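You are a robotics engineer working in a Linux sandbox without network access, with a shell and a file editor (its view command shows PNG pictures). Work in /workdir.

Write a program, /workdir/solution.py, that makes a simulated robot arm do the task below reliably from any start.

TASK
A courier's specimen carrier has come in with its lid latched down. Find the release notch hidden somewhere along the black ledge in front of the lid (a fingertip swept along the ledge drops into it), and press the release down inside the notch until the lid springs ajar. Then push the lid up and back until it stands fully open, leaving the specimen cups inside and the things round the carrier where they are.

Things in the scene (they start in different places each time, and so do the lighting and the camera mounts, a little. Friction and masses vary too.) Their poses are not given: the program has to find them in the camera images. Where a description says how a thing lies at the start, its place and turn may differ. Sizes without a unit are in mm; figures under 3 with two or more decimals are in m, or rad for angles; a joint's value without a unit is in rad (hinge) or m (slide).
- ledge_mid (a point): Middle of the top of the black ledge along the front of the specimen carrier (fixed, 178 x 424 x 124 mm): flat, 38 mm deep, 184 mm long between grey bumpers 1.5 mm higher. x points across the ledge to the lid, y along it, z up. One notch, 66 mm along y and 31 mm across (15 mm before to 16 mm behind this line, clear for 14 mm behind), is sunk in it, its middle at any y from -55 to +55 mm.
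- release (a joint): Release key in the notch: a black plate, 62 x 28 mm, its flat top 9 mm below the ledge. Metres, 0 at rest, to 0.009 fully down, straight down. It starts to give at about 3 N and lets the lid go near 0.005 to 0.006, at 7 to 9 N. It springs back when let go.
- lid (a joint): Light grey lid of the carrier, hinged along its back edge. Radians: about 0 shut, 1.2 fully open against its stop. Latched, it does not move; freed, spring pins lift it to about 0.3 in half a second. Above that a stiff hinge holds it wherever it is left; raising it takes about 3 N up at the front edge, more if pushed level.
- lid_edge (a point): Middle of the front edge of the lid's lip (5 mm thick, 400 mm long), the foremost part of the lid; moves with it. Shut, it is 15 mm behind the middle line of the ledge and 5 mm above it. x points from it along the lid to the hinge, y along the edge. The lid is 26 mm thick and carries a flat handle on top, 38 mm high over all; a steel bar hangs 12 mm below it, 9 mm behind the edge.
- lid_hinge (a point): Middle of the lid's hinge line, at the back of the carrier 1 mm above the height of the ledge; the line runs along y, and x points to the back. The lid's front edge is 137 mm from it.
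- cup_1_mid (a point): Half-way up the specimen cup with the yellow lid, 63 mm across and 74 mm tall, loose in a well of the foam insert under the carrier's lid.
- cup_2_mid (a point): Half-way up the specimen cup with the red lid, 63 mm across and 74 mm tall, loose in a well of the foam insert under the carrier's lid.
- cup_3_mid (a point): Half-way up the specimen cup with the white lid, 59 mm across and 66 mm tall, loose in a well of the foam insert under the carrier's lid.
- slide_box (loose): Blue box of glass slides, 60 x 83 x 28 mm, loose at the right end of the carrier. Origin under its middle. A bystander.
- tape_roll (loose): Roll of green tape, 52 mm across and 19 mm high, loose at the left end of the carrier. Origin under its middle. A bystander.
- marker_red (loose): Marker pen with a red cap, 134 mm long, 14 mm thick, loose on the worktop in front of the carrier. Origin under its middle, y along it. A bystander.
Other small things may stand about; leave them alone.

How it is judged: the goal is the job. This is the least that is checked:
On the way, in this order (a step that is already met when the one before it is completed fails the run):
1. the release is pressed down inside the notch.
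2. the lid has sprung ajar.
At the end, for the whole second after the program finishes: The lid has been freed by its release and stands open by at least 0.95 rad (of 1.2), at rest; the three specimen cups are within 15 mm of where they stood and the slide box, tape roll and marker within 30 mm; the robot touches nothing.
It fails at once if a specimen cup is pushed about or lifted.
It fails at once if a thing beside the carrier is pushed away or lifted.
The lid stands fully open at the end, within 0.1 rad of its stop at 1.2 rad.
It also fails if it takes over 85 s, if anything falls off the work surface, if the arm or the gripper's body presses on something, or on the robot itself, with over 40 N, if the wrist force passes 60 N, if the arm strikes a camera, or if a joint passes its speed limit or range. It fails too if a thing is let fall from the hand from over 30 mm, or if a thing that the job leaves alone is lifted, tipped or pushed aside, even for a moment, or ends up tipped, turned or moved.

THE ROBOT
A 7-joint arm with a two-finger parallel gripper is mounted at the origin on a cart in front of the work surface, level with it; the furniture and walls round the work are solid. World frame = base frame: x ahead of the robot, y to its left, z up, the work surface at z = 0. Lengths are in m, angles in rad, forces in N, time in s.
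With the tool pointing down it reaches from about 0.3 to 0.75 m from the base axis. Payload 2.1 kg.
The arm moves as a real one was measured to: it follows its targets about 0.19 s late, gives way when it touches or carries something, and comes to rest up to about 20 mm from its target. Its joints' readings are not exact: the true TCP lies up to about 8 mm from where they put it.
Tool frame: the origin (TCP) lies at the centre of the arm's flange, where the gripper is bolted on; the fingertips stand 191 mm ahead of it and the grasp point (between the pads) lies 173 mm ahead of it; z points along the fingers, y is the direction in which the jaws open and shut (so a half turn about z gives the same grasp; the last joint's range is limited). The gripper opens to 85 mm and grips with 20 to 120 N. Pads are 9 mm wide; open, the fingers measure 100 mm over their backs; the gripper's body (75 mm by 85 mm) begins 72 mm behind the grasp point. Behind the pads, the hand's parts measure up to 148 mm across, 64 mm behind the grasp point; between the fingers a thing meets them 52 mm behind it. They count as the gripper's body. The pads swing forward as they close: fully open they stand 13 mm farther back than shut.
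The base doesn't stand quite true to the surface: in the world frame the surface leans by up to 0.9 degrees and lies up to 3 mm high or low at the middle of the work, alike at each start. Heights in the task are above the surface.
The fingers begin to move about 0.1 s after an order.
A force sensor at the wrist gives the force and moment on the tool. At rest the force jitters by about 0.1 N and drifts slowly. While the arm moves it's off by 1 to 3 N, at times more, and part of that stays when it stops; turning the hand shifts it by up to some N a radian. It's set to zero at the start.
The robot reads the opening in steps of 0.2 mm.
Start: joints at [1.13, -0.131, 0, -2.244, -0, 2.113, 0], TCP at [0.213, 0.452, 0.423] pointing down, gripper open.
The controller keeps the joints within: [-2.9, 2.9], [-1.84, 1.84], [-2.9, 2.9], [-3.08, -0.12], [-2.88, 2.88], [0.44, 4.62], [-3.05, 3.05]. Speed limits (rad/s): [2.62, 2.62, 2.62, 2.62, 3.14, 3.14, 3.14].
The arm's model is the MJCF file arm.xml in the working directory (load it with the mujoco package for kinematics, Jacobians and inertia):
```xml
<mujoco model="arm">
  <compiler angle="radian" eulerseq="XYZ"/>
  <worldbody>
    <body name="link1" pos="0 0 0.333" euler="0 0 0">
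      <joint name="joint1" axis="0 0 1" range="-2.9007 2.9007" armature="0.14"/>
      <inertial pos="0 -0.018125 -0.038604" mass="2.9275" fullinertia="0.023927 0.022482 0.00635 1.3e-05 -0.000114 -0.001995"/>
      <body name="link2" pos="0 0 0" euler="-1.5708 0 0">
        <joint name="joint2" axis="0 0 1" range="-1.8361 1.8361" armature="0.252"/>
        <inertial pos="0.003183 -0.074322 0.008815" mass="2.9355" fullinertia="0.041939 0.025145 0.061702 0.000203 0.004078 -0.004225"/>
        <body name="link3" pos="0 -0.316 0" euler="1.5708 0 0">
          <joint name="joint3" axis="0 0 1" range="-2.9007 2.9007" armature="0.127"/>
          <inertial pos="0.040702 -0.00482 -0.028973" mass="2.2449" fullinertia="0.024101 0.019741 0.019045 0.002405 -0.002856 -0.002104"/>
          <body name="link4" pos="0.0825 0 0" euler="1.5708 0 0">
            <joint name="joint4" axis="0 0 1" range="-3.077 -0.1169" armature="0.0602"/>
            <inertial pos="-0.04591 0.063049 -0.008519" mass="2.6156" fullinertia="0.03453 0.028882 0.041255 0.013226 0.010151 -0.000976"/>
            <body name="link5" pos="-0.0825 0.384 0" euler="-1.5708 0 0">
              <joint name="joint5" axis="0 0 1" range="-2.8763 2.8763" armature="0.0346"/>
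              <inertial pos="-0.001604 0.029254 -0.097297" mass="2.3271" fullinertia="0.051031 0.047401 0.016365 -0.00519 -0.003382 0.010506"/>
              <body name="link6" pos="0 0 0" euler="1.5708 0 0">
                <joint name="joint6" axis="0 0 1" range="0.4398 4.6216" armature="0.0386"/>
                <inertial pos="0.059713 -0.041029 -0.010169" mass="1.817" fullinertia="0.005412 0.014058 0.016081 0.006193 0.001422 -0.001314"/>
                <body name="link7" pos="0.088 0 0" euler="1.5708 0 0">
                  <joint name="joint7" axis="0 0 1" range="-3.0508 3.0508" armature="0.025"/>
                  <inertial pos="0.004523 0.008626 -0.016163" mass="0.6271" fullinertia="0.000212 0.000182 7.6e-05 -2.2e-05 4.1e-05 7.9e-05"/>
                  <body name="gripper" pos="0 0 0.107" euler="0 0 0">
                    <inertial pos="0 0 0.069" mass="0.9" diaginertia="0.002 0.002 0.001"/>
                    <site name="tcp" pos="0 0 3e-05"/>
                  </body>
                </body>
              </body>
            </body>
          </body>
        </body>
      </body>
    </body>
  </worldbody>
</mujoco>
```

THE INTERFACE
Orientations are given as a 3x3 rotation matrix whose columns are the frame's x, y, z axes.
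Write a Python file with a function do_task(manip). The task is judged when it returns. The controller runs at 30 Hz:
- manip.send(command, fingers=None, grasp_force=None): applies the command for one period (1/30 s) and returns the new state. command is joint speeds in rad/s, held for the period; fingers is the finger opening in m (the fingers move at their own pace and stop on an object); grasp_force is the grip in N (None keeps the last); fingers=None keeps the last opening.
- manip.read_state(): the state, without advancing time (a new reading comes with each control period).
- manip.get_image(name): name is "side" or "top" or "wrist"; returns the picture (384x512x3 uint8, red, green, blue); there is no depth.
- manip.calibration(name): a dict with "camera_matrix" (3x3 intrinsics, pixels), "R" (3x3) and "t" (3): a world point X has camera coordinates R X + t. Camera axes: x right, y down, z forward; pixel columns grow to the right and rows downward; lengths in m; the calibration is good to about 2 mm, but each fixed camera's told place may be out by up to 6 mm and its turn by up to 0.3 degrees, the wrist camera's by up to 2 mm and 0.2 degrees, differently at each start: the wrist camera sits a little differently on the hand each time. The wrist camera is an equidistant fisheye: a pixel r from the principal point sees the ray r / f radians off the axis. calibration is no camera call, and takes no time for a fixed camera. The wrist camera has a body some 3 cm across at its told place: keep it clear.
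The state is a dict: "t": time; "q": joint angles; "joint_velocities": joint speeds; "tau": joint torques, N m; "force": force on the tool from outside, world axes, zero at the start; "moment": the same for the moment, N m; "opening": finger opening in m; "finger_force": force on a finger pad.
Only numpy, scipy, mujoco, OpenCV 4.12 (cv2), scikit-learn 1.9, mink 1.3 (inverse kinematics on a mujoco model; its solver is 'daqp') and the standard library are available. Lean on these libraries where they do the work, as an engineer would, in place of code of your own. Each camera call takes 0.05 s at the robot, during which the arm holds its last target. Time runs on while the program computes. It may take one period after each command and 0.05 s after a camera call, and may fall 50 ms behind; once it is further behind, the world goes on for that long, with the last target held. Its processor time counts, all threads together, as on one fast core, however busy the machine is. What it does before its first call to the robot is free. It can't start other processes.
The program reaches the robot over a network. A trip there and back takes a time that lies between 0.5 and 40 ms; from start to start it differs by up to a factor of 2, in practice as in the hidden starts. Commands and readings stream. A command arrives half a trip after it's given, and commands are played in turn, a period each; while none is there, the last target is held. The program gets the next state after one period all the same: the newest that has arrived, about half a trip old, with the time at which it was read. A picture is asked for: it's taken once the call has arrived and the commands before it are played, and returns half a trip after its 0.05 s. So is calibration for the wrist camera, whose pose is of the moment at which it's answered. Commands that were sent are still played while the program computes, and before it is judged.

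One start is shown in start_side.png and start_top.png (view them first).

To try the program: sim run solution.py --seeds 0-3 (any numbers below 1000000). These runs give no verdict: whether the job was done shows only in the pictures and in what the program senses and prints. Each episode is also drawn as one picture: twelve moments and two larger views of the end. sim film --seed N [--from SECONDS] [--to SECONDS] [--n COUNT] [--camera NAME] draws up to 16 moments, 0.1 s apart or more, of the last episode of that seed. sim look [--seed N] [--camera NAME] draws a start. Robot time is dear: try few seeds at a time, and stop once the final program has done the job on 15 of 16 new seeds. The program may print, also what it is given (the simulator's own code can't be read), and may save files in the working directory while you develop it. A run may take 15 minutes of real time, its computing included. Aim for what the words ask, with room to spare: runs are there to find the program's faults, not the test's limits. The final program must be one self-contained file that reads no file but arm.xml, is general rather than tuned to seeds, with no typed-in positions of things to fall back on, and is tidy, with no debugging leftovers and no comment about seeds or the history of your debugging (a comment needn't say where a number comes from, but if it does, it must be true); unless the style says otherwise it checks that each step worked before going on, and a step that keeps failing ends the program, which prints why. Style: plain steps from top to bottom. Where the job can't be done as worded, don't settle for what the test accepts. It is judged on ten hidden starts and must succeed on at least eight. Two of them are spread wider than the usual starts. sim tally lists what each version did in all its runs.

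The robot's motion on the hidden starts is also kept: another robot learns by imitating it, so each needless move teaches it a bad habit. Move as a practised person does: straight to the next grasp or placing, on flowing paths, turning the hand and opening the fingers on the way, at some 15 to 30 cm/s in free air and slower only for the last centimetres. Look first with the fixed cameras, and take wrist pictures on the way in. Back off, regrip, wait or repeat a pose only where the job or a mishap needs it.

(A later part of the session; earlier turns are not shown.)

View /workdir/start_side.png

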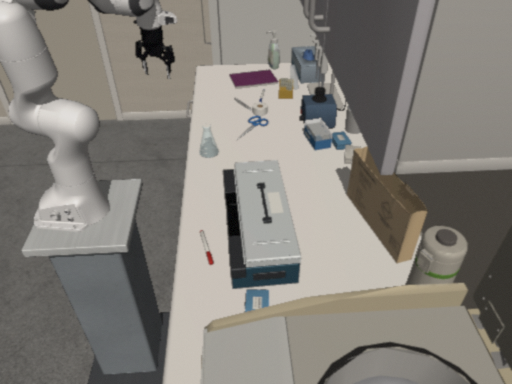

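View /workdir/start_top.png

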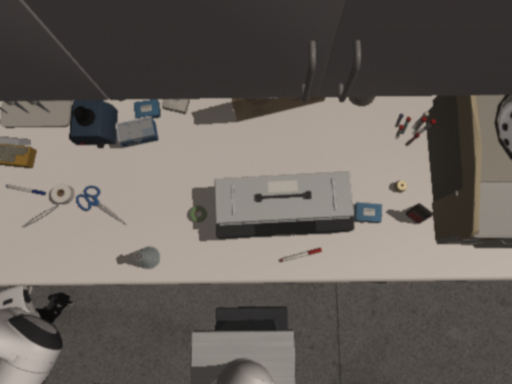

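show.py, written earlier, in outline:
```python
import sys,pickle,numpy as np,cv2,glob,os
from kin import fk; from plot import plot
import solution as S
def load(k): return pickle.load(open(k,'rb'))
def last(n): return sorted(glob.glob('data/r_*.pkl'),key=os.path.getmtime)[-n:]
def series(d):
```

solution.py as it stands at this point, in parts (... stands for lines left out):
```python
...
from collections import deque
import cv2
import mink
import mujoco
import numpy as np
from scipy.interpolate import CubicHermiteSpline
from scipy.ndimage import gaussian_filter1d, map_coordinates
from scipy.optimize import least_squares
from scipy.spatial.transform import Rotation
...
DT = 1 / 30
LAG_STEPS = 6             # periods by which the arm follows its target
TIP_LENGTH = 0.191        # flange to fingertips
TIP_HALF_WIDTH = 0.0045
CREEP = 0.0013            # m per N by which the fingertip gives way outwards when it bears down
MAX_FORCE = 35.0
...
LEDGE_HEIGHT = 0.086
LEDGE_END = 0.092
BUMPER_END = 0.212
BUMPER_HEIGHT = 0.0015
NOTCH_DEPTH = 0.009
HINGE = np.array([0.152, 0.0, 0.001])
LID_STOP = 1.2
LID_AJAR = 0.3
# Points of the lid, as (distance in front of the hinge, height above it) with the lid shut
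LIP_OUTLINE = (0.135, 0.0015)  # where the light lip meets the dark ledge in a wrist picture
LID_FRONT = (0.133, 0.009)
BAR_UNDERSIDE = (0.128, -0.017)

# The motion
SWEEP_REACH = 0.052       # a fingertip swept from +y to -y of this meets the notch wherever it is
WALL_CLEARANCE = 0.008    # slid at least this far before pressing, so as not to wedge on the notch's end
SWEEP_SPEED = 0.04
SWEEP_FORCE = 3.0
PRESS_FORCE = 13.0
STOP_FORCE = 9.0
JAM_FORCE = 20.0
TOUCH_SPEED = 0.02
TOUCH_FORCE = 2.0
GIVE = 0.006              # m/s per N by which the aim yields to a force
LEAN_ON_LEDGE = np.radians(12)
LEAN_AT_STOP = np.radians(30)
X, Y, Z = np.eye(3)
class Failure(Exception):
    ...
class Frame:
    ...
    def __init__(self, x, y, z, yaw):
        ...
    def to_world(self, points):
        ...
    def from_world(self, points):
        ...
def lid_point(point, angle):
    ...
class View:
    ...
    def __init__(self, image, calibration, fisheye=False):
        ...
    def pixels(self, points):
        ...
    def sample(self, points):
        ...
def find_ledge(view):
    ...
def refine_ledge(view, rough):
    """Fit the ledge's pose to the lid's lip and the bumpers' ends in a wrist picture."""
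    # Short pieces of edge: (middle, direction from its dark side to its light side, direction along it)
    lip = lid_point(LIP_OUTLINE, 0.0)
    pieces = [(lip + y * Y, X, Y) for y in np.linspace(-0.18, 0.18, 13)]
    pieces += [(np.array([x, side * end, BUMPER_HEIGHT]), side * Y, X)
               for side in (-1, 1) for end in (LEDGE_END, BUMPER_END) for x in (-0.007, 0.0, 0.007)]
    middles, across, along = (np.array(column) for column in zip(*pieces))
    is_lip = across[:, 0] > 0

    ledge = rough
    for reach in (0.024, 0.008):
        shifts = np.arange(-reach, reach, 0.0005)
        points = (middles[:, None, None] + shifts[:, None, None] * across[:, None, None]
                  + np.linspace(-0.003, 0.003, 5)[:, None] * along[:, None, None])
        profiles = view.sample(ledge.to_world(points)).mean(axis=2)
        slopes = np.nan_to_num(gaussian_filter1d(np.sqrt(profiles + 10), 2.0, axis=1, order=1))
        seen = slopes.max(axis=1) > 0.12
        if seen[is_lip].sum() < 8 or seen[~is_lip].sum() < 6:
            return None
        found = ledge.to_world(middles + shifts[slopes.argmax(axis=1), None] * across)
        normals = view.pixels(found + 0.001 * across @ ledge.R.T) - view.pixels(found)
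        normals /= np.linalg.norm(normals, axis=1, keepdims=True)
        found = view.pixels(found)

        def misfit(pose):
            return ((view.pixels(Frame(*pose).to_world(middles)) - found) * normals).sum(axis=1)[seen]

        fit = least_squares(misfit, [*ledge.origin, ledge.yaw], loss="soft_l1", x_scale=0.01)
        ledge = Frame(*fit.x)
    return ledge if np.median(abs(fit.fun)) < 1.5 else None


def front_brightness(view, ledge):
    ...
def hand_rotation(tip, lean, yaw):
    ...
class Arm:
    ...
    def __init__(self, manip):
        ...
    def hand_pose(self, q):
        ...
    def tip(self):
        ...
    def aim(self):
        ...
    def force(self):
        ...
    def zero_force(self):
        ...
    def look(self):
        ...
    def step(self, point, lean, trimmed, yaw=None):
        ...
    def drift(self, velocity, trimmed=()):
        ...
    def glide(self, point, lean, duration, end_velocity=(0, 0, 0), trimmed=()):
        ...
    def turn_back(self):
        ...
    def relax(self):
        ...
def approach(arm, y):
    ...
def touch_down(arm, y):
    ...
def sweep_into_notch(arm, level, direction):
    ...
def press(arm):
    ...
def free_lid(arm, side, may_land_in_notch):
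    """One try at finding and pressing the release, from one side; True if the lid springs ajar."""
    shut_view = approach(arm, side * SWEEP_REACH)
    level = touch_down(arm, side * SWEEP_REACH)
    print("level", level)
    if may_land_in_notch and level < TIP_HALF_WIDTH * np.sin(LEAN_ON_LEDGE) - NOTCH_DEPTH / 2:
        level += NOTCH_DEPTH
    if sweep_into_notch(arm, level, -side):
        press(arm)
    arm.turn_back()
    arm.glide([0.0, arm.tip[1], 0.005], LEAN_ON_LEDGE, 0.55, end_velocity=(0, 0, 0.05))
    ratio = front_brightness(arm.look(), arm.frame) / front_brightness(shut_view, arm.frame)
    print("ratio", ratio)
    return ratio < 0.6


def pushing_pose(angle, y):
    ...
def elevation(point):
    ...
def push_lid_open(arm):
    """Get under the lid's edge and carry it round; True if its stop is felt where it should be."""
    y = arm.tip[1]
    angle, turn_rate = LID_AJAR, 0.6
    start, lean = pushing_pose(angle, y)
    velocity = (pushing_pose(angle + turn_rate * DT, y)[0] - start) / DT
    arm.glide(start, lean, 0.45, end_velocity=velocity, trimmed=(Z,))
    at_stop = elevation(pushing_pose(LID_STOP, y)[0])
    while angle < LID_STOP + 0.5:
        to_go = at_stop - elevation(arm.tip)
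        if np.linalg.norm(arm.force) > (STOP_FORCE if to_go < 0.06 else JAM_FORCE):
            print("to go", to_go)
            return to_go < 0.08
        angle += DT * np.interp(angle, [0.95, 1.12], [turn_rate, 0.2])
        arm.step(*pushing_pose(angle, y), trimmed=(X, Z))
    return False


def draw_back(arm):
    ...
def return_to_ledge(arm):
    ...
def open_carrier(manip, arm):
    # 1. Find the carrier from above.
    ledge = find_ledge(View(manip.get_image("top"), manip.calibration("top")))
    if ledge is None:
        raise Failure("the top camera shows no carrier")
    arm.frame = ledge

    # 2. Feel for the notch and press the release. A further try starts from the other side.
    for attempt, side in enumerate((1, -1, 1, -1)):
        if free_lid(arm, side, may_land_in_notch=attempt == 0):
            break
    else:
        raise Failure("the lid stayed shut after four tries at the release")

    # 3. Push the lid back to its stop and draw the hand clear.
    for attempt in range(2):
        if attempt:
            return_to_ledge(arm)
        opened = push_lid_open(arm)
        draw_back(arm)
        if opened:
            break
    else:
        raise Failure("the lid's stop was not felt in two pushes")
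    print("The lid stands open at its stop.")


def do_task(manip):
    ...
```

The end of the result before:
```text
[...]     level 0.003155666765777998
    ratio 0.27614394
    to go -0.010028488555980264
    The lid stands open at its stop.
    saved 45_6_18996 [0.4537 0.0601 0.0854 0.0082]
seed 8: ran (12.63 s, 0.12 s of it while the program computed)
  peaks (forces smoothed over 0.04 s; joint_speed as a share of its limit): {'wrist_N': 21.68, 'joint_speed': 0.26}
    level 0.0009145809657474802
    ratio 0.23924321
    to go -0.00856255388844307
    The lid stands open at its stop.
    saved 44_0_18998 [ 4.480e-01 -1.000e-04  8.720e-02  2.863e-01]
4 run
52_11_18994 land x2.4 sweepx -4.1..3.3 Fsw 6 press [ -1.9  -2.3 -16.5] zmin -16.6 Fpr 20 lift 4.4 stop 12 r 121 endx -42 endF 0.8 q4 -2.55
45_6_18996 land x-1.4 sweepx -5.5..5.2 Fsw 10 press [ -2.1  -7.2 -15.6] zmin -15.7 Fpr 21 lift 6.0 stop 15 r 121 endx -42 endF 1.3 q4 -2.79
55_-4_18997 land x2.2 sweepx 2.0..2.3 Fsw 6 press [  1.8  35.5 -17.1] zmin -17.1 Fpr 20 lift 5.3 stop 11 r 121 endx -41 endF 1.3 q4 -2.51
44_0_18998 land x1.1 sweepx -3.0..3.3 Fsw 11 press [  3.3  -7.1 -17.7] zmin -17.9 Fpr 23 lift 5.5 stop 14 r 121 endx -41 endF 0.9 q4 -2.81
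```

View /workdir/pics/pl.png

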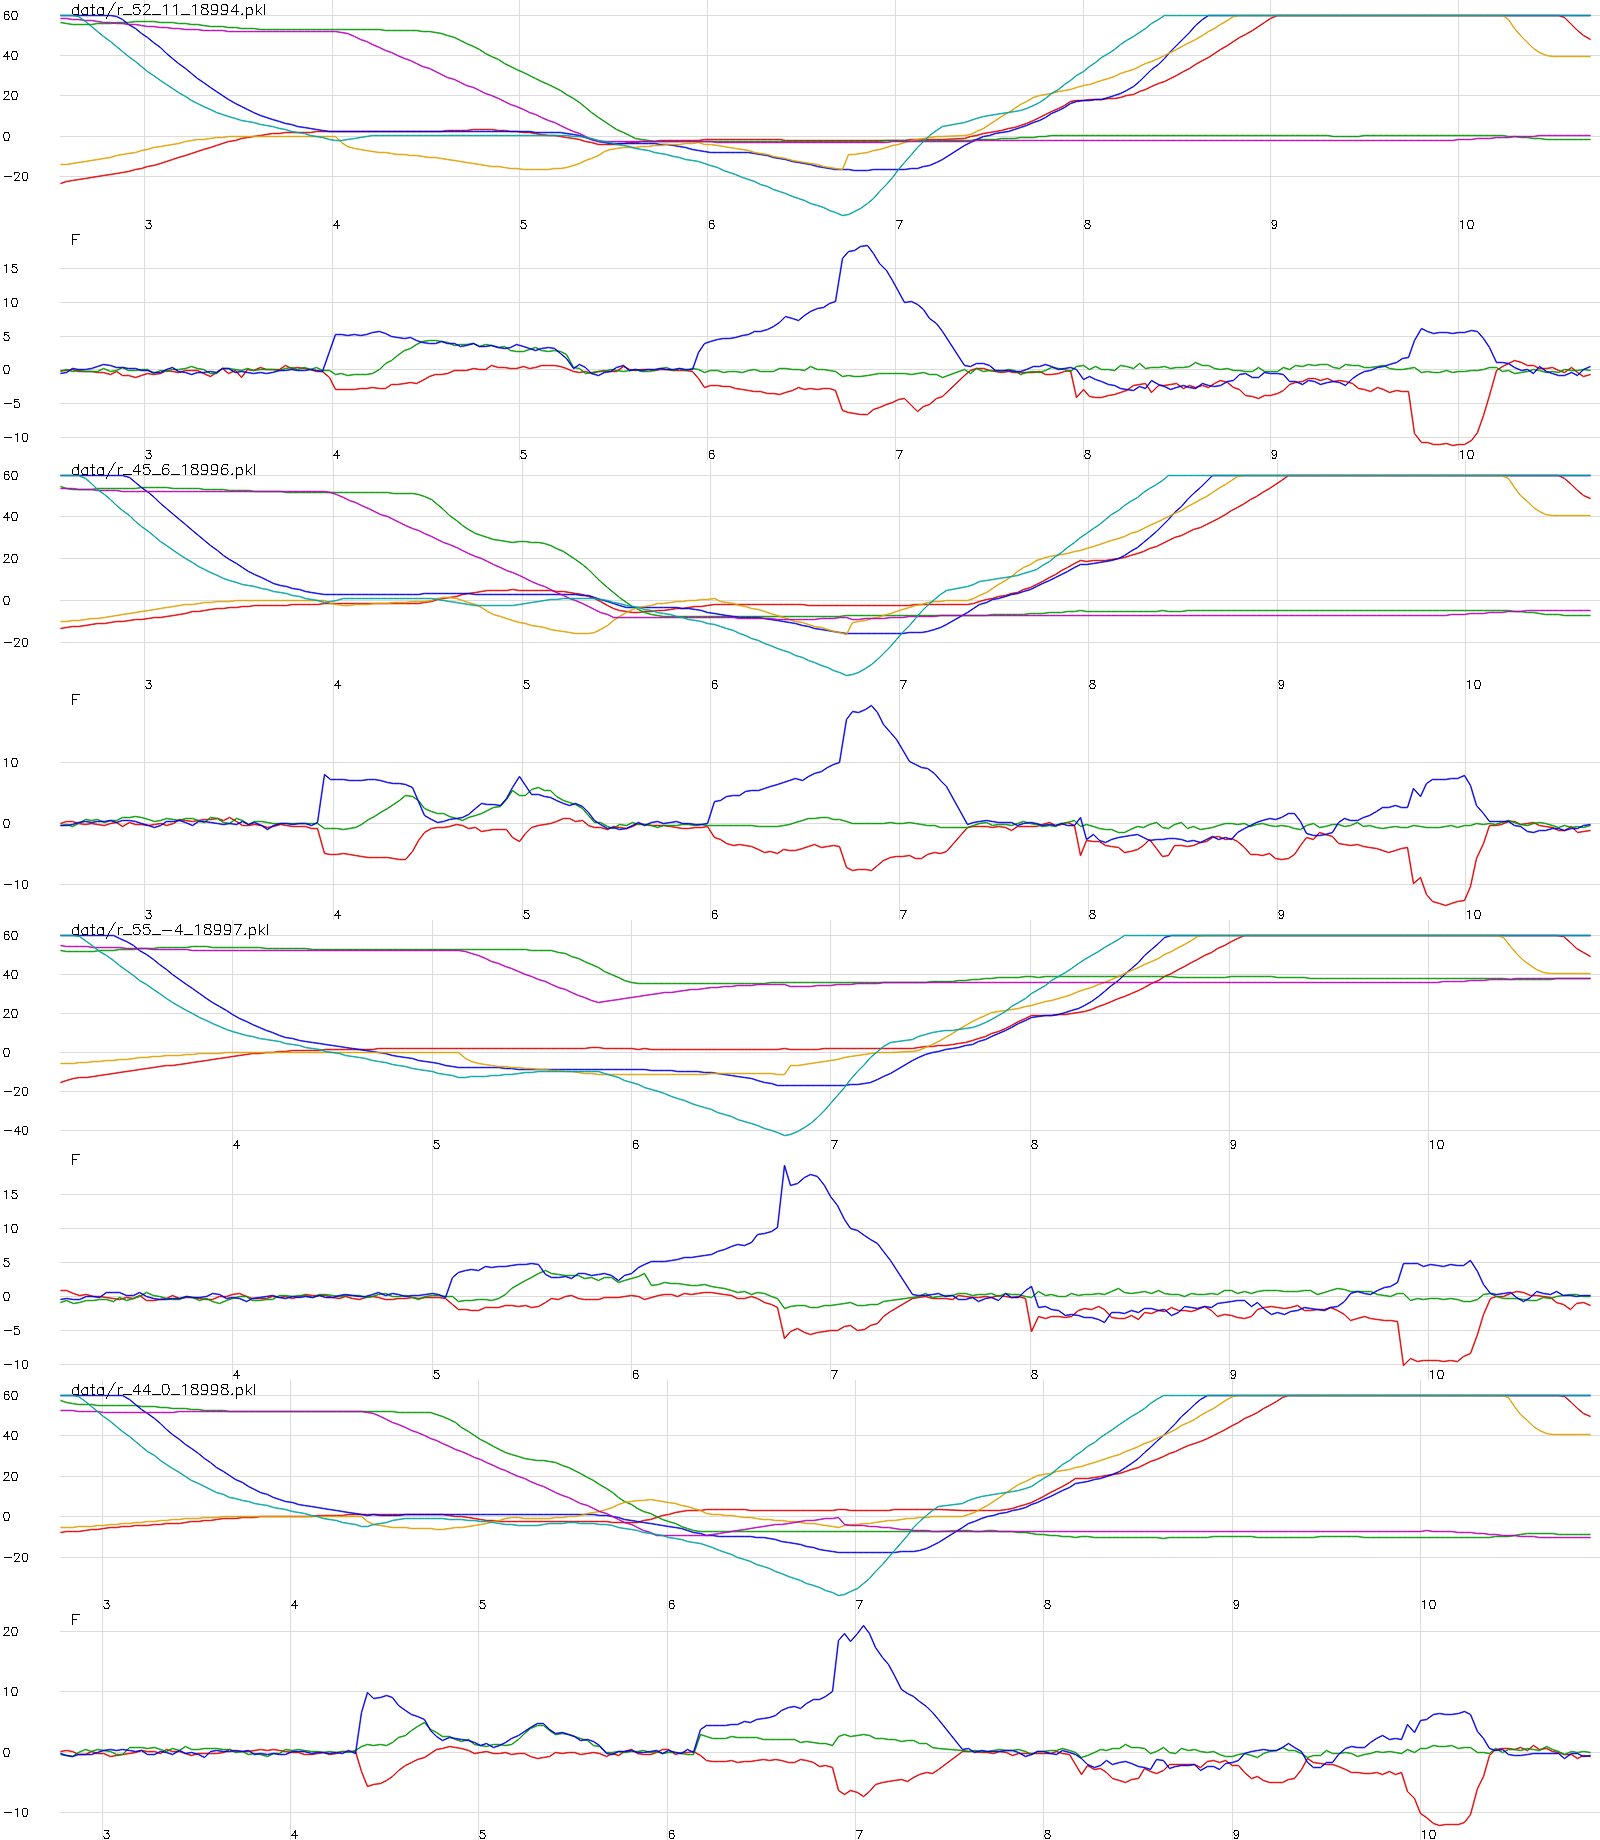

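```bash
cd /workdir; python - <<'E'
s=open('solution.py').read()
def rep(a,b):
    global s
    assert s.count(a)==1,a
    s=s.replace(a,b)
rep("SWEEP_REACH = 0.052","SWEEP_REACH = 0.055")
rep("WALL_CLEARANCE = 0.008","WALL_CLEARANCE = 0.006")
rep('    print("level", level)\n','')
rep('''    ratio = front_brightness(arm.look(), arm.frame) / front_brightness(shut_view, arm.frame)
    print("ratio", ratio)
    return ratio < 0.6
''','''    return front_brightness(arm.look(), arm.frame) < 0.6 * front_brightness(shut_view, arm.frame)
''')
rep('''            print("to go", to_go)
''','''            print(f"The lid came to a stand at about {LID_STOP - to_go:.2f} rad.")
''')
rep('''    if sweep_into_notch(arm, level, -side):
        press(arm)
''','''    if sweep_into_notch(arm, level, -side):
        print(f"The notch is at y = {1000 * arm.tip[1]:.0f} mm.")
        press(arm)
''')
rep('''            break
    else:
        raise Failure("the lid stayed''','''            break
        print("The lid is still shut.")
    else:
        raise Failure("the lid stayed''')
rep("seen[~is_lip].sum() < 6","seen[~is_lip].sum() < 4")
rep('''            return ((view.pixels(Frame(*pose).to_world(middles)) - found) * normals).sum(axis=1)[seen]
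''','''            offsets = ((view.pixels(Frame(*pose).to_world(middles)) - found) * normals).sum(axis=1)
            return np.r_[offsets[seen], (pose[2] - LEDGE_HEIGHT) / 0.005]
''')
rep("The notch is at y = {1000 * arm.tip[1]:.0f} mm.","In the notch, {1000 * arm.tip[1]:+.0f} mm along the ledge.")
open('solution.py','w').write(s)
E
python - <<'E'
from show import *
np.set_printoptions(precision=1,suppress=True)
rng=np.random.default_rng(0); seen=set()
for k in last(40):
    d=load(k); key=tuple(np.round(d['pics'][1]['frame'],3))
    if key in seen: continue
    seen.add(key); v=view(d,d['pics'][1]); r0=np.array(d['pics'][1]['frame']); f=S.refine_ledge(v,S.Frame(*r0)); f0=np.r_[f.origin,f.yaw]
    E=[];bad=0
    for i in range(40):
        v2=view(d,d['pics'][1]); v2.grey=v2.grey*rng.uniform(.5,1.3)
        g=S.refine_ledge(v2,S.Frame(*(f0+rng.uniform(-1,1,4)*[.016,.014,.005,.035])))
        if g is None: bad+=1
        else: E.append(np.r_[g.origin,g.yaw]-f0)
    print(k[7:-4],'top err',(r0-f0)*1e3,'max',np.abs(E).max(0)*1e3,'none',bad)
E
cat solution.py rec_tail.py > dev.py; cat >> dev.py <<'E'
_pp=pushing_pose; _push=push_lid_open; _n=[0]
def push_lid_open(arm):
    global pushing_pose
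    _n[0]+=1
    def off(a,y):
        p,l=_pp(a,y); d=p-HINGE; d[1]=0
        return p+d/np.linalg.norm(d)*np.interp(a,[.4,.7],[0,.045]),l
    pushing_pose=off if _n[0]==1 else _pp
    return _push(arm)
E
sim run dev.py --seeds 9; python show.py 1
```

View /workdir/pics/pl.png

```text
51_-11_18361 top err [ -4.5   3.5  -1.  -20.9] max [ 1.1  1.8  1.7 12.6] none 0
47_-7_18364 top err [-2.2 -0.4 -2.  18. ] max [2.4 2.9 4.5 7.5] none 0
43_-4_18636 top err [ -2.   -0.2   0.7 -10.1] max [0.5 1.  1.  6.5] none 0
55_-4_18638 top err [ -3.3   3.8  -1.1 -24.8] max [0.8 1.7 1.2 7.4] none 0
52_11_18785 top err [-11.6   6.3  -1.1  -9.2] max [1.3 2.  1.2 9. ] none 0
51_-8_18786 top err [ -3.6   3.6  -0.7 -17.5] max [1.2 1.1 2.5 7.3] none 0
45_5_18802 top err [-7.7  1.9  0.6 -8.2] max [1.  1.2 0.6 8.4] none 0
52_-4_18914 top err [-5.  -1.9 -1.7 10.1] max [1.  1.4 1.1 7.2] none 0
44_0_18923 top err [ -3.8  -0.3  -1.2 -24.6] max [1.4 1.6 1.4 9.5] none 0
seed 9: ran (20.07 s, 0.1 s of it while the program computed)
  peaks (forces smoothed over 0.04 s; joint_speed as a share of its limit): {'wrist_N': 21.32, 'joint_speed': 0.31}
  printed:
    In the notch, +47 mm along the ledge.
    The lid came to a stand at about 1.21 rad.
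    The lid stands open at its stop.
    saved 42_-15_19102 [ 0.4221 -0.152   0.0858 -0.1351]
seed 9 drawn, picture: /workdir/pics/film_27_9.png
1 run
data/r_42_-15_19102.pkl [('approach', 0.23), ('touch_down', 3.27), ('sweep_into_notch', 5.34), ('press', 5.91), ('free_lid', 6.67), ('push_lid_open', 7.29), ('draw_back', 12.19), ('return_to_ledge', 13.09), ('push_lid_open', 14.99), ('draw_back', 17.49)]
```

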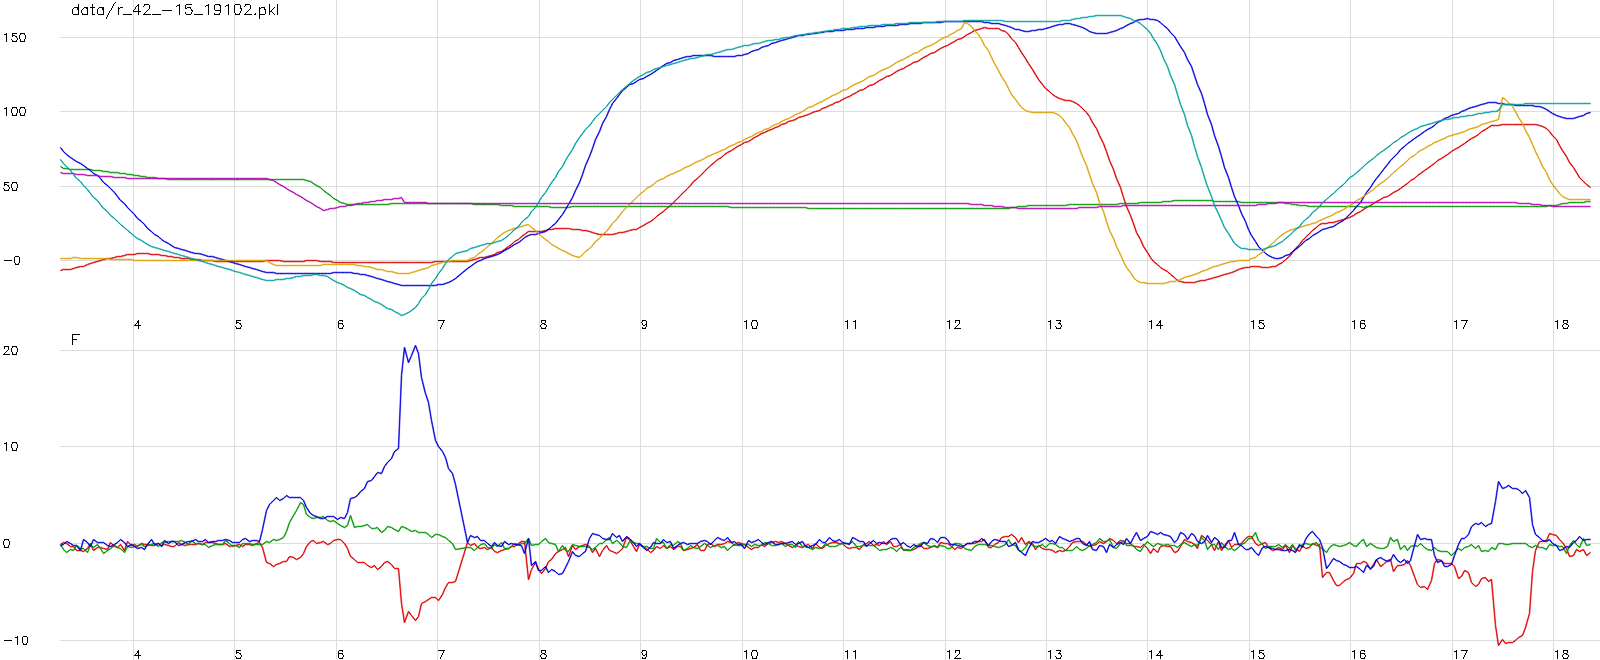

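```bash
cd /workdir; sed -i 's/while angle < LID_STOP + 0.5:/while angle < LID_STOP + 0.3:/; s/for reach in (0.024, 0.008):/for reach in (0.024, 0.01, 0.006):/' solution.py
python - <<'E'
from show import *
import time
np.set_printoptions(precision=1,suppress=True)
rng=np.random.default_rng(0); seen=set()
for k in last(40):
    d=load(k); key=tuple(np.round(d['pics'][1]['frame'],3))
    if key in seen: continue
    seen.add(key); v=view(d,d['pics'][1]); r0=np.array(d['pics'][1]['frame']); t=time.process_time(); f=S.refine_ledge(v,S.Frame(*r0)); t=time.process_time()-t; f0=np.r_[f.origin,f.yaw]
    E=[];bad=0
    for i in range(40):
        v2=view(d,d['pics'][1]); v2.grey=v2.grey*rng.uniform(.5,1.3)
        g=S.refine_ledge(v2,S.Frame(*(f0+rng.uniform(-1,1,4)*[.016,.014,.005,.035])))
        if g is None: bad+=1
        else: E.append(np.r_[g.origin,g.yaw]-f0)
    print(k[7:-4],'max',np.abs(E).max(0)*1e3,'none',bad,round(t,3))
E
cat solution.py
```

```text
51_-11_18361 max [0.5 0.8 1.2 4.5] none 0 0.025
47_-7_18364 max [0.4 0.5 1.1 5.5] none 0 0.03
43_-4_18636 max [0.3 0.5 0.5 2.6] none 0 0.021
55_-4_18638 max [0.4 0.4 0.7 4.4] none 0 0.027
52_11_18785 max [0.4 0.7 1.  5.6] none 0 0.031
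51_-8_18786 max [0.4 0.3 0.9 3.2] none 0 0.024
45_5_18802 max [0.4 0.5 0.9 2.7] none 0 0.023
52_-4_18914 max [0.2 0.5 0.8 4.8] none 0 0.022
44_0_18923 max [0.8 0.6 0.8 4.4] none 0 0.025
42_-15_19102 max [0.2 0.7 0.8 5.7] none 0 0.025
"""Open a latched specimen carrier: feel for the notch, press the release, push the lid back.

The shut fingers serve as one fingertip. Most lengths are in the ledge frame: origin in the
middle of the ledge's top, x across it to the lid, y along it, z up.
"""
from collections import deque

import cv2
import mink
import mujoco
import numpy as np
from scipy.interpolate import CubicHermiteSpline
from scipy.ndimage import gaussian_filter1d, map_coordinates
from scipy.optimize import least_squares
from scipy.spatial.transform import Rotation

# The robot
DT = 1 / 30
LAG_STEPS = 6             # periods by which the arm follows its target
TIP_LENGTH = 0.191        # flange to fingertips
TIP_HALF_WIDTH = 0.0045
CREEP = 0.0013            # m per N by which the fingertip gives way outwards when it bears down
MAX_FORCE = 35.0

# The carrier
LEDGE_HEIGHT = 0.086
LEDGE_END = 0.092
BUMPER_END = 0.212
BUMPER_HEIGHT = 0.0015
NOTCH_DEPTH = 0.009
HINGE = np.array([0.152, 0.0, 0.001])
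LID_STOP = 1.2
LID_AJAR = 0.3
# Points of the lid, as (distance in front of the hinge, height above it) with the lid shut
LIP_OUTLINE = (0.135, 0.0015)  # where the light lip meets the dark ledge in a wrist picture
LID_FRONT = (0.133, 0.009)
BAR_UNDERSIDE = (0.128, -0.017)

# The motion
SWEEP_REACH = 0.055       # a fingertip swept from +y to -y of this meets the notch wherever it is
WALL_CLEARANCE = 0.006    # slid at least this far before pressing, so as not to wedge on the notch's end
SWEEP_SPEED = 0.04
SWEEP_FORCE = 3.0
PRESS_FORCE = 13.0
STOP_FORCE = 9.0
JAM_FORCE = 20.0
TOUCH_SPEED = 0.02
TOUCH_FORCE = 2.0
GIVE = 0.006              # m/s per N by which the aim yields to a force
LEAN_ON_LEDGE = np.radians(12)
LEAN_AT_STOP = np.radians(30)

X, Y, Z = np.eye(3)


class Failure(Exception):
    """A step could not be done."""


class Frame:
    """A level frame in the world."""

    def __init__(self, x, y, z, yaw):
        self.origin = np.array([x, y, z])
        self.yaw = yaw
        self.R = Rotation.from_euler("z", yaw).as_matrix()

    def to_world(self, points):
        return np.asarray(points) @ self.R.T + self.origin

    def from_world(self, points):
        return (np.asarray(points) - self.origin) @ self.R


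def lid_point(point, angle):
    """Where a point of the lid's middle section is with the lid open by the angle."""
    ahead, above = point
    c, s = np.cos(angle), np.sin(angle)
    return HINGE + [above * s - ahead * c, 0.0, ahead * s + above * c]


# ---------------------------------------------------------------- seeing

class View:
    """A grey picture that can be sampled at world points."""

    def __init__(self, image, calibration, fisheye=False):
        self.grey = cv2.cvtColor(image, cv2.COLOR_RGB2GRAY).astype(np.float32)
        self.K, self.R, self.t = (calibration[key] for key in ("camera_matrix", "R", "t"))
        self.fisheye = fisheye

    def pixels(self, points):
        rays = points @ self.R.T + self.t
        if self.fisheye:
            off_axis = np.hypot(rays[..., 0], rays[..., 1]) + 1e-9
            scale = np.arctan2(off_axis, rays[..., 2]) / off_axis
        else:
            scale = 1 / rays[..., 2]
        return rays[..., :2] * scale[..., None] * np.diag(self.K)[:2] + self.K[:2, 2]

    def sample(self, points):
        """Grey levels at the points; NaN outside the picture."""
        uv = self.pixels(points)
        return map_coordinates(self.grey, [uv[..., 1], uv[..., 0]], order=1, cval=np.nan)


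def find_ledge(view):
    """Match the carrier's dark front strip and handle against a plan of the work area."""
    cell = 0.004
    x, y = np.meshgrid(np.arange(-10, 31) * cell, np.arange(-57, 58) * cell, indexing="ij")
    template = np.ones(x.shape, np.float32)
    template[(x > -0.026) & (x < 0.014) & (abs(y) < BUMPER_END)] = 0.15
    template[(abs(x - 0.084) < 0.005) & (abs(y) < 0.08)] = 0.3

    xs, ys = np.arange(-0.25, 0.35, cell), np.arange(-0.55, 0.55, cell)
    grid = np.stack(np.meshgrid(xs, ys, [0.0], indexing="ij"), -1)[:, :, 0]
    best_score, best = 0.0, None
    for yaw in np.radians(np.arange(-42, 43, 3)):
        plan = Frame(0.5, 0.0, LEDGE_HEIGHT, yaw)  # centred on the arm's reach
        uv = view.pixels(plan.to_world(grid)).astype(np.float32)
        picture = cv2.remap(view.grey, uv, None, cv2.INTER_LINEAR, borderMode=cv2.BORDER_REPLICATE)
        scores = cv2.matchTemplate(picture, template, cv2.TM_CCOEFF_NORMED)
        _, score, _, (j, i) = cv2.minMaxLoc(scores)
        if score > best_score:
            middle = plan.to_world([xs[i] - x[0, 0], ys[j] - y[0, 0], 0.0])
            best_score, best = score, Frame(*middle, yaw)
    return best if best_score > 0.6 else None


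def refine_ledge(view, rough):
    """Fit the ledge's pose to the lid's lip and the bumpers' ends in a wrist picture."""
    # Short pieces of edge: (middle, direction from its dark side to its light side, direction along it)
    lip = lid_point(LIP_OUTLINE, 0.0)
    pieces = [(lip + y * Y, X, Y) for y in np.linspace(-0.18, 0.18, 13)]
    pieces += [(np.array([x, side * end, BUMPER_HEIGHT]), side * Y, X)
               for side in (-1, 1) for end in (LEDGE_END, BUMPER_END) for x in (-0.007, 0.0, 0.007)]
    middles, across, along = (np.array(column) for column in zip(*pieces))
    is_lip = across[:, 0] > 0

    ledge = rough
    for reach in (0.024, 0.01, 0.006):
        shifts = np.arange(-reach, reach, 0.0005)
        points = (middles[:, None, None] + shifts[:, None, None] * across[:, None, None]
                  + np.linspace(-0.003, 0.003, 5)[:, None] * along[:, None, None])
        profiles = view.sample(ledge.to_world(points)).mean(axis=2)
        slopes = np.nan_to_num(gaussian_filter1d(np.sqrt(profiles + 10), 2.0, axis=1, order=1))
        seen = slopes.max(axis=1) > 0.12
        if seen[is_lip].sum() < 8 or seen[~is_lip].sum() < 4:
            return None
        found = ledge.to_world(middles + shifts[slopes.argmax(axis=1), None] * across)
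        normals = view.pixels(found + 0.001 * across @ ledge.R.T) - view.pixels(found)
        normals /= np.linalg.norm(normals, axis=1, keepdims=True)
        found = view.pixels(found)

        def misfit(pose):
            offsets = ((view.pixels(Frame(*pose).to_world(middles)) - found) * normals).sum(axis=1)
            return np.r_[offsets[seen], (pose[2] - LEDGE_HEIGHT) / 0.005]

        fit = least_squares(misfit, [*ledge.origin, ledge.yaw], loss="soft_l1", x_scale=0.01)
        ledge = Frame(*fit.x)
    return ledge if np.median(abs(fit.fun)) < 1.5 else None


def front_brightness(view, ledge):
    """Grey level where the shut lid's front is: light while it is shut, the dark inside once it lifts."""
    points = lid_point(LID_FRONT, 0.0) + np.outer(np.linspace(-0.18, 0.18, 73), Y)
    return np.nanmedian(view.sample(ledge.to_world(points)))


# ---------------------------------------------------------------- moving

def hand_rotation(tip, lean, yaw):
    """Fingers leaning outwards in the arm's own plane, the jaws square to the heading yaw."""
    outwards = tip[:2] / np.linalg.norm(tip[:2])
    z = np.r_[np.sin(lean) * outwards, -np.cos(lean)]
    y = np.cross(z, [np.cos(yaw), np.sin(yaw), 0.0])
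    y /= np.linalg.norm(y)
    return np.column_stack([np.cross(y, z), y, z])


class Arm:
    """Leads the fingertip along a reference given in the ledge frame."""

    def __init__(self, manip):
        self.model = mujoco.MjModel.from_xml_path("arm.xml")
        self.target = mink.Configuration(self.model)
        self.measured = mink.Configuration(self.model)
        self.hand_task = mink.FrameTask("tcp", "site", position_cost=10.0, orientation_cost=2.0)
        self.planar_task = mink.PostureTask(self.model, cost=[0, 0, 0.3, 0, 0.3, 0, 0])
        self.planar_task.set_target(np.zeros(7))
        self.limits = [mink.ConfigurationLimit(self.model, min_distance_from_limits=0.03),
                       mink.VelocityLimit(self.model, {f"joint{i}": 1.8 for i in range(1, 8)})]

        self.manip = manip
        self.state = manip.read_state()
        self.target.update(self.state["q"])
        hand = self.hand_pose(self.state["q"])
        camera = manip.calibration("wrist")
        self.camera_matrix = camera["camera_matrix"]
        self.hand_to_camera = np.c_[camera["R"], camera["t"]] @ hand

        self.frame = Frame(0.0, 0.0, 0.0, 0.0)
        # The reference: fingertip x, y, z in the world, the hand's lean and its heading
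        self.ref = np.r_[self.tip, 0.0, np.arctan2(hand[1, 0], hand[0, 0])]
        self.rate = np.zeros(5)
        self.past = deque([self.ref[:3]] * LAG_STEPS, maxlen=LAG_STEPS)
        self.trim = np.zeros(3)  # added to the reference to make up for the joints' friction
        self.forces = deque([np.zeros(3)], maxlen=8)
        self.force_zero = np.zeros(3)

    def hand_pose(self, q):
        self.measured.update(q)
        return self.measured.get_transform_frame_to_world("tcp", "site").as_matrix()

    @property
    def tip(self):
        return self.frame.from_world((self.hand_pose(self.state["q"]) @ [0, 0, TIP_LENGTH, 1])[:3])

    @property
    def aim(self):
        return self.frame.from_world(self.ref[:3])

    @property
    def force(self):
        return (np.mean(list(self.forces)[-2:], axis=0) - self.force_zero) @ self.frame.R

    def zero_force(self):
        self.force_zero = np.mean(self.forces, axis=0)

    def look(self):
        """A wrist picture, with the camera's pose at the moment it was taken."""
        before = self.state
        image = self.manip.get_image("wrist")
        after = self.state = self.manip.read_state()
        share = np.clip(1 - 0.05 / max(after["t"] - before["t"], 0.05), 0, 1)
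        q = before["q"] + share * (after["q"] - before["q"])
        pose = self.hand_to_camera @ np.linalg.inv(self.hand_pose(q))
        return View(image, {"camera_matrix": self.camera_matrix, "R": pose[:, :3], "t": pose[:, 3]}, True)

    def step(self, point, lean, trimmed, yaw=None):
        """Aim at the point for one period, trimming the error along the given unit vectors."""
        ref = np.r_[self.frame.to_world(point), lean, self.frame.yaw if yaw is None else yaw]
        self.rate, self.ref = (ref - self.ref) / DT, ref
        lag = self.frame.from_world(self.past[0]) - self.tip
        error = sum((axis * (axis @ lag) for axis in trimmed), np.zeros(3))
        gain = 3.0 / (1 + (np.linalg.norm(ref[:3] - self.past[0]) / 0.02) ** 2)  # fades at speed
        self.trim = np.clip(self.trim + gain * DT * self.frame.R @ error, -0.015, 0.015)
        self.past.append(ref[:3])

        tip = ref[:3] + self.trim
        R = hand_rotation(tip, *ref[3:])
        self.hand_task.set_target(
            mink.SE3.from_rotation_and_translation(mink.SO3.from_matrix(R), tip - TIP_LENGTH * R[:, 2]))
        speeds = mink.solve_ik(self.target, [self.hand_task, self.planar_task], DT, "daqp",
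                               damping=1e-3, limits=self.limits)
        self.target.integrate_inplace(speeds, DT)
        self.state = self.manip.send(speeds, fingers=0.0, grasp_force=60.0)
        self.forces.append(self.state["force"])
        if np.linalg.norm(self.force) > MAX_FORCE:
            raise Failure("the hand met something unexpected")

    def drift(self, velocity, trimmed=()):
        """Move at the velocity for one period."""
        self.step(self.aim + DT * np.asarray(velocity), self.ref[3], trimmed)

    def glide(self, point, lean, duration, end_velocity=(0, 0, 0), trimmed=()):
        """Flow on from the present motion to the point, arriving at the given velocity."""
        goal = np.r_[self.frame.to_world(point), lean, self.frame.yaw]
        steps = round(duration / DT)
        path = CubicHermiteSpline([0, steps * DT], [self.ref, goal],
                                  [self.rate, np.r_[self.frame.R @ end_velocity, 0, 0]])
        for ref in path(np.arange(1, steps + 1) * DT):
            self.step(self.frame.from_world(ref[:3]), ref[3], trimmed, yaw=ref[4])

    def turn_back(self):
        """Stop advancing and drop the trim, which no longer holds once the motion reverses."""
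        self.ref = self.ref + np.r_[self.trim, 0, 0]
        self.rate, self.trim = np.zeros(5), np.zeros(3)

    def relax(self):
        """Bring the target back to where the arm is, so that it presses on nothing."""
        speeds = (self.state["q"] - self.target.q) / (10 * DT)
        for _ in range(10):
            self.manip.send(speeds)


# ---------------------------------------------------------------- the steps

def approach(arm, y):
    """Swing over to the ledge and refine its pose on the way down. Returns the wrist picture."""
    lookout = np.array([-0.003, y, 0.07])
    duration = 0.5 + np.linalg.norm(lookout - arm.tip) / 0.24
    arm.glide(lookout, LEAN_ON_LEDGE, duration, end_velocity=(0, 0, -0.07))
    for _ in range(3):
        view = arm.look()
        ledge = refine_ledge(view, arm.frame)
        if ledge is not None:
            arm.frame = ledge
            return view
        arm.glide(lookout, LEAN_ON_LEDGE, 0.5)
    raise Failure("the wrist camera cannot make out the ledge")


def touch_down(arm, y):
    """Lower the fingertip on to the ledge's middle line and return the height at which it lands."""
    arm.glide([0.0, y, 0.008], LEAN_ON_LEDGE, 1.0, end_velocity=(0, 0, -TOUCH_SPEED), trimmed=(X, Y))
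    arm.zero_force()
    while arm.force[2] < TOUCH_FORCE:
        if arm.aim[2] < -0.035:
            raise Failure("the fingertip found no ledge to land on")
        arm.drift([0, 0, -TOUCH_SPEED], trimmed=(X, Y))
    return arm.tip[2]


def sweep_into_notch(arm, level, direction):
    """Slide lightly along the ledge's middle line; True once the fingertip rests in the notch."""
    start, line, speed, dropped = arm.tip, arm.aim[0], 0.0, False
    while arm.aim[2] > -0.04:
        tip, aim, load = arm.tip, arm.aim, arm.force[2]
        dropped = dropped or (tip[2] < level - NOTCH_DEPTH / 2 and abs(tip[1] - start[1]) > WALL_CLEARANCE)
        if dropped and load > TOUCH_FORCE:
            return True
        if direction * tip[1] > SWEEP_REACH + 0.01 or abs(aim[1] - tip[1]) > 0.035:  # past it, or held fast
            return False
        speed = 0.0 if dropped else min(speed + 0.4 * DT, SWEEP_SPEED)
        line -= 4.0 * tip[0] * DT
        across = line - 0.8 * tip[0] - CREEP * min(load, SWEEP_FORCE)
        headroom = start[2] - 0.002 - aim[2]  # aiming below the surface keeps the fingertip on it
        rise = -TOUCH_SPEED if dropped else min(GIVE * (load - SWEEP_FORCE), headroom / DT, TOUCH_SPEED)
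        arm.drift([15.0 * (across - aim[0]), direction * speed, rise])
    return False


def press(arm):
    """Press straight down, firmly enough to work the release."""
    while arm.force[2] < PRESS_FORCE:
        if arm.aim[2] < -0.06:
            raise Failure("the fingertip met nothing to press")
        arm.drift([*GIVE * arm.force[:2], -0.035])


def free_lid(arm, side, may_land_in_notch):
    """One try at finding and pressing the release, from one side; True if the lid springs ajar."""
    shut_view = approach(arm, side * SWEEP_REACH)
    level = touch_down(arm, side * SWEEP_REACH)
    if may_land_in_notch and level < TIP_HALF_WIDTH * np.sin(LEAN_ON_LEDGE) - NOTCH_DEPTH / 2:
        level += NOTCH_DEPTH
    if sweep_into_notch(arm, level, -side):
        print(f"In the notch, {1000 * arm.tip[1]:+.0f} mm along the ledge.")
        press(arm)
    arm.turn_back()
    arm.glide([0.0, arm.tip[1], 0.005], LEAN_ON_LEDGE, 0.55, end_velocity=(0, 0, 0.05))
    return front_brightness(arm.look(), arm.frame) < 0.6 * front_brightness(shut_view, arm.frame)


def pushing_pose(angle, y):
    """Fingertip place and lean that put the finger's side against the lid's bar at the angle."""
    lean = np.interp(angle, [LID_AJAR, LID_STOP], [LEAN_ON_LEDGE, LEAN_AT_STOP])
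    overlap = np.interp(angle, [LID_AJAR, LID_STOP], [0.003, 0.014])
    along = np.sin(lean) * X - np.cos(lean) * Z
    face = np.cos(lean) * X + np.sin(lean) * Z
    return lid_point(BAR_UNDERSIDE, angle) + y * Y + overlap * along - TIP_HALF_WIDTH * face, lean


def elevation(point):
    """Angle of a point about the hinge, from level in front of it."""
    return np.arctan2(point[2] - HINGE[2], HINGE[0] - point[0])


def push_lid_open(arm):
    """Get under the lid's edge and carry it round; True if its stop is felt where it should be."""
    y = arm.tip[1]
    angle, turn_rate = LID_AJAR, 0.6
    start, lean = pushing_pose(angle, y)
    velocity = (pushing_pose(angle + turn_rate * DT, y)[0] - start) / DT
    arm.glide(start, lean, 0.45, end_velocity=velocity, trimmed=(Z,))
    at_stop = elevation(pushing_pose(LID_STOP, y)[0])
    while angle < LID_STOP + 0.3:
        to_go = at_stop - elevation(arm.tip)
        if np.linalg.norm(arm.force) > (STOP_FORCE if to_go < 0.06 else JAM_FORCE):
            print(f"The lid came to a stand at about {LID_STOP - to_go:.2f} rad.")
            return to_go < 0.08
        angle += DT * np.interp(angle, [0.95, 1.12], [turn_rate, 0.2])
        arm.step(*pushing_pose(angle, y), trimmed=(X, Z))
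    return False


def draw_back(arm):
    """Take the fingertip straight back, clear of the lid."""
    arm.turn_back()
    arm.glide(arm.tip - 0.05 * X, arm.ref[3], 0.7)
    for _ in range(LAG_STEPS):
        arm.drift([0, 0, 0])


def return_to_ledge(arm):
    """Go round the front of the lid and down to where the push begins."""
    _, y, z = arm.tip
    arm.glide([-0.015, y, z], LEAN_ON_LEDGE, 0.9, end_velocity=(0, 0, -0.05))
    arm.glide([0.0, y, 0.008], LEAN_ON_LEDGE, 1.0)


def open_carrier(manip, arm):
    # 1. Find the carrier from above.
    ledge = find_ledge(View(manip.get_image("top"), manip.calibration("top")))
    if ledge is None:
        raise Failure("the top camera shows no carrier")
    arm.frame = ledge

    # 2. Feel for the notch and press the release. A further try starts from the other side.
    for attempt, side in enumerate((1, -1, 1, -1)):
        if free_lid(arm, side, may_land_in_notch=attempt == 0):
            break
        print("The lid is still shut.")
    else:
        raise Failure("the lid stayed shut after four tries at the release")

    # 3. Push the lid back to its stop and draw the hand clear.
    for attempt in range(2):
        if attempt:
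            return_to_ledge(arm)
        opened = push_lid_open(arm)
        draw_back(arm)
        if opened:
            break
    else:
        raise Failure("the lid's stop was not felt in two pushes")
    print("The lid stands open at its stop.")


def do_task(manip):
    arm = Arm(manip)
    try:
        open_carrier(manip, arm)
    except Failure as reason:
        arm.relax()
        print("Stopped:", reason)
```

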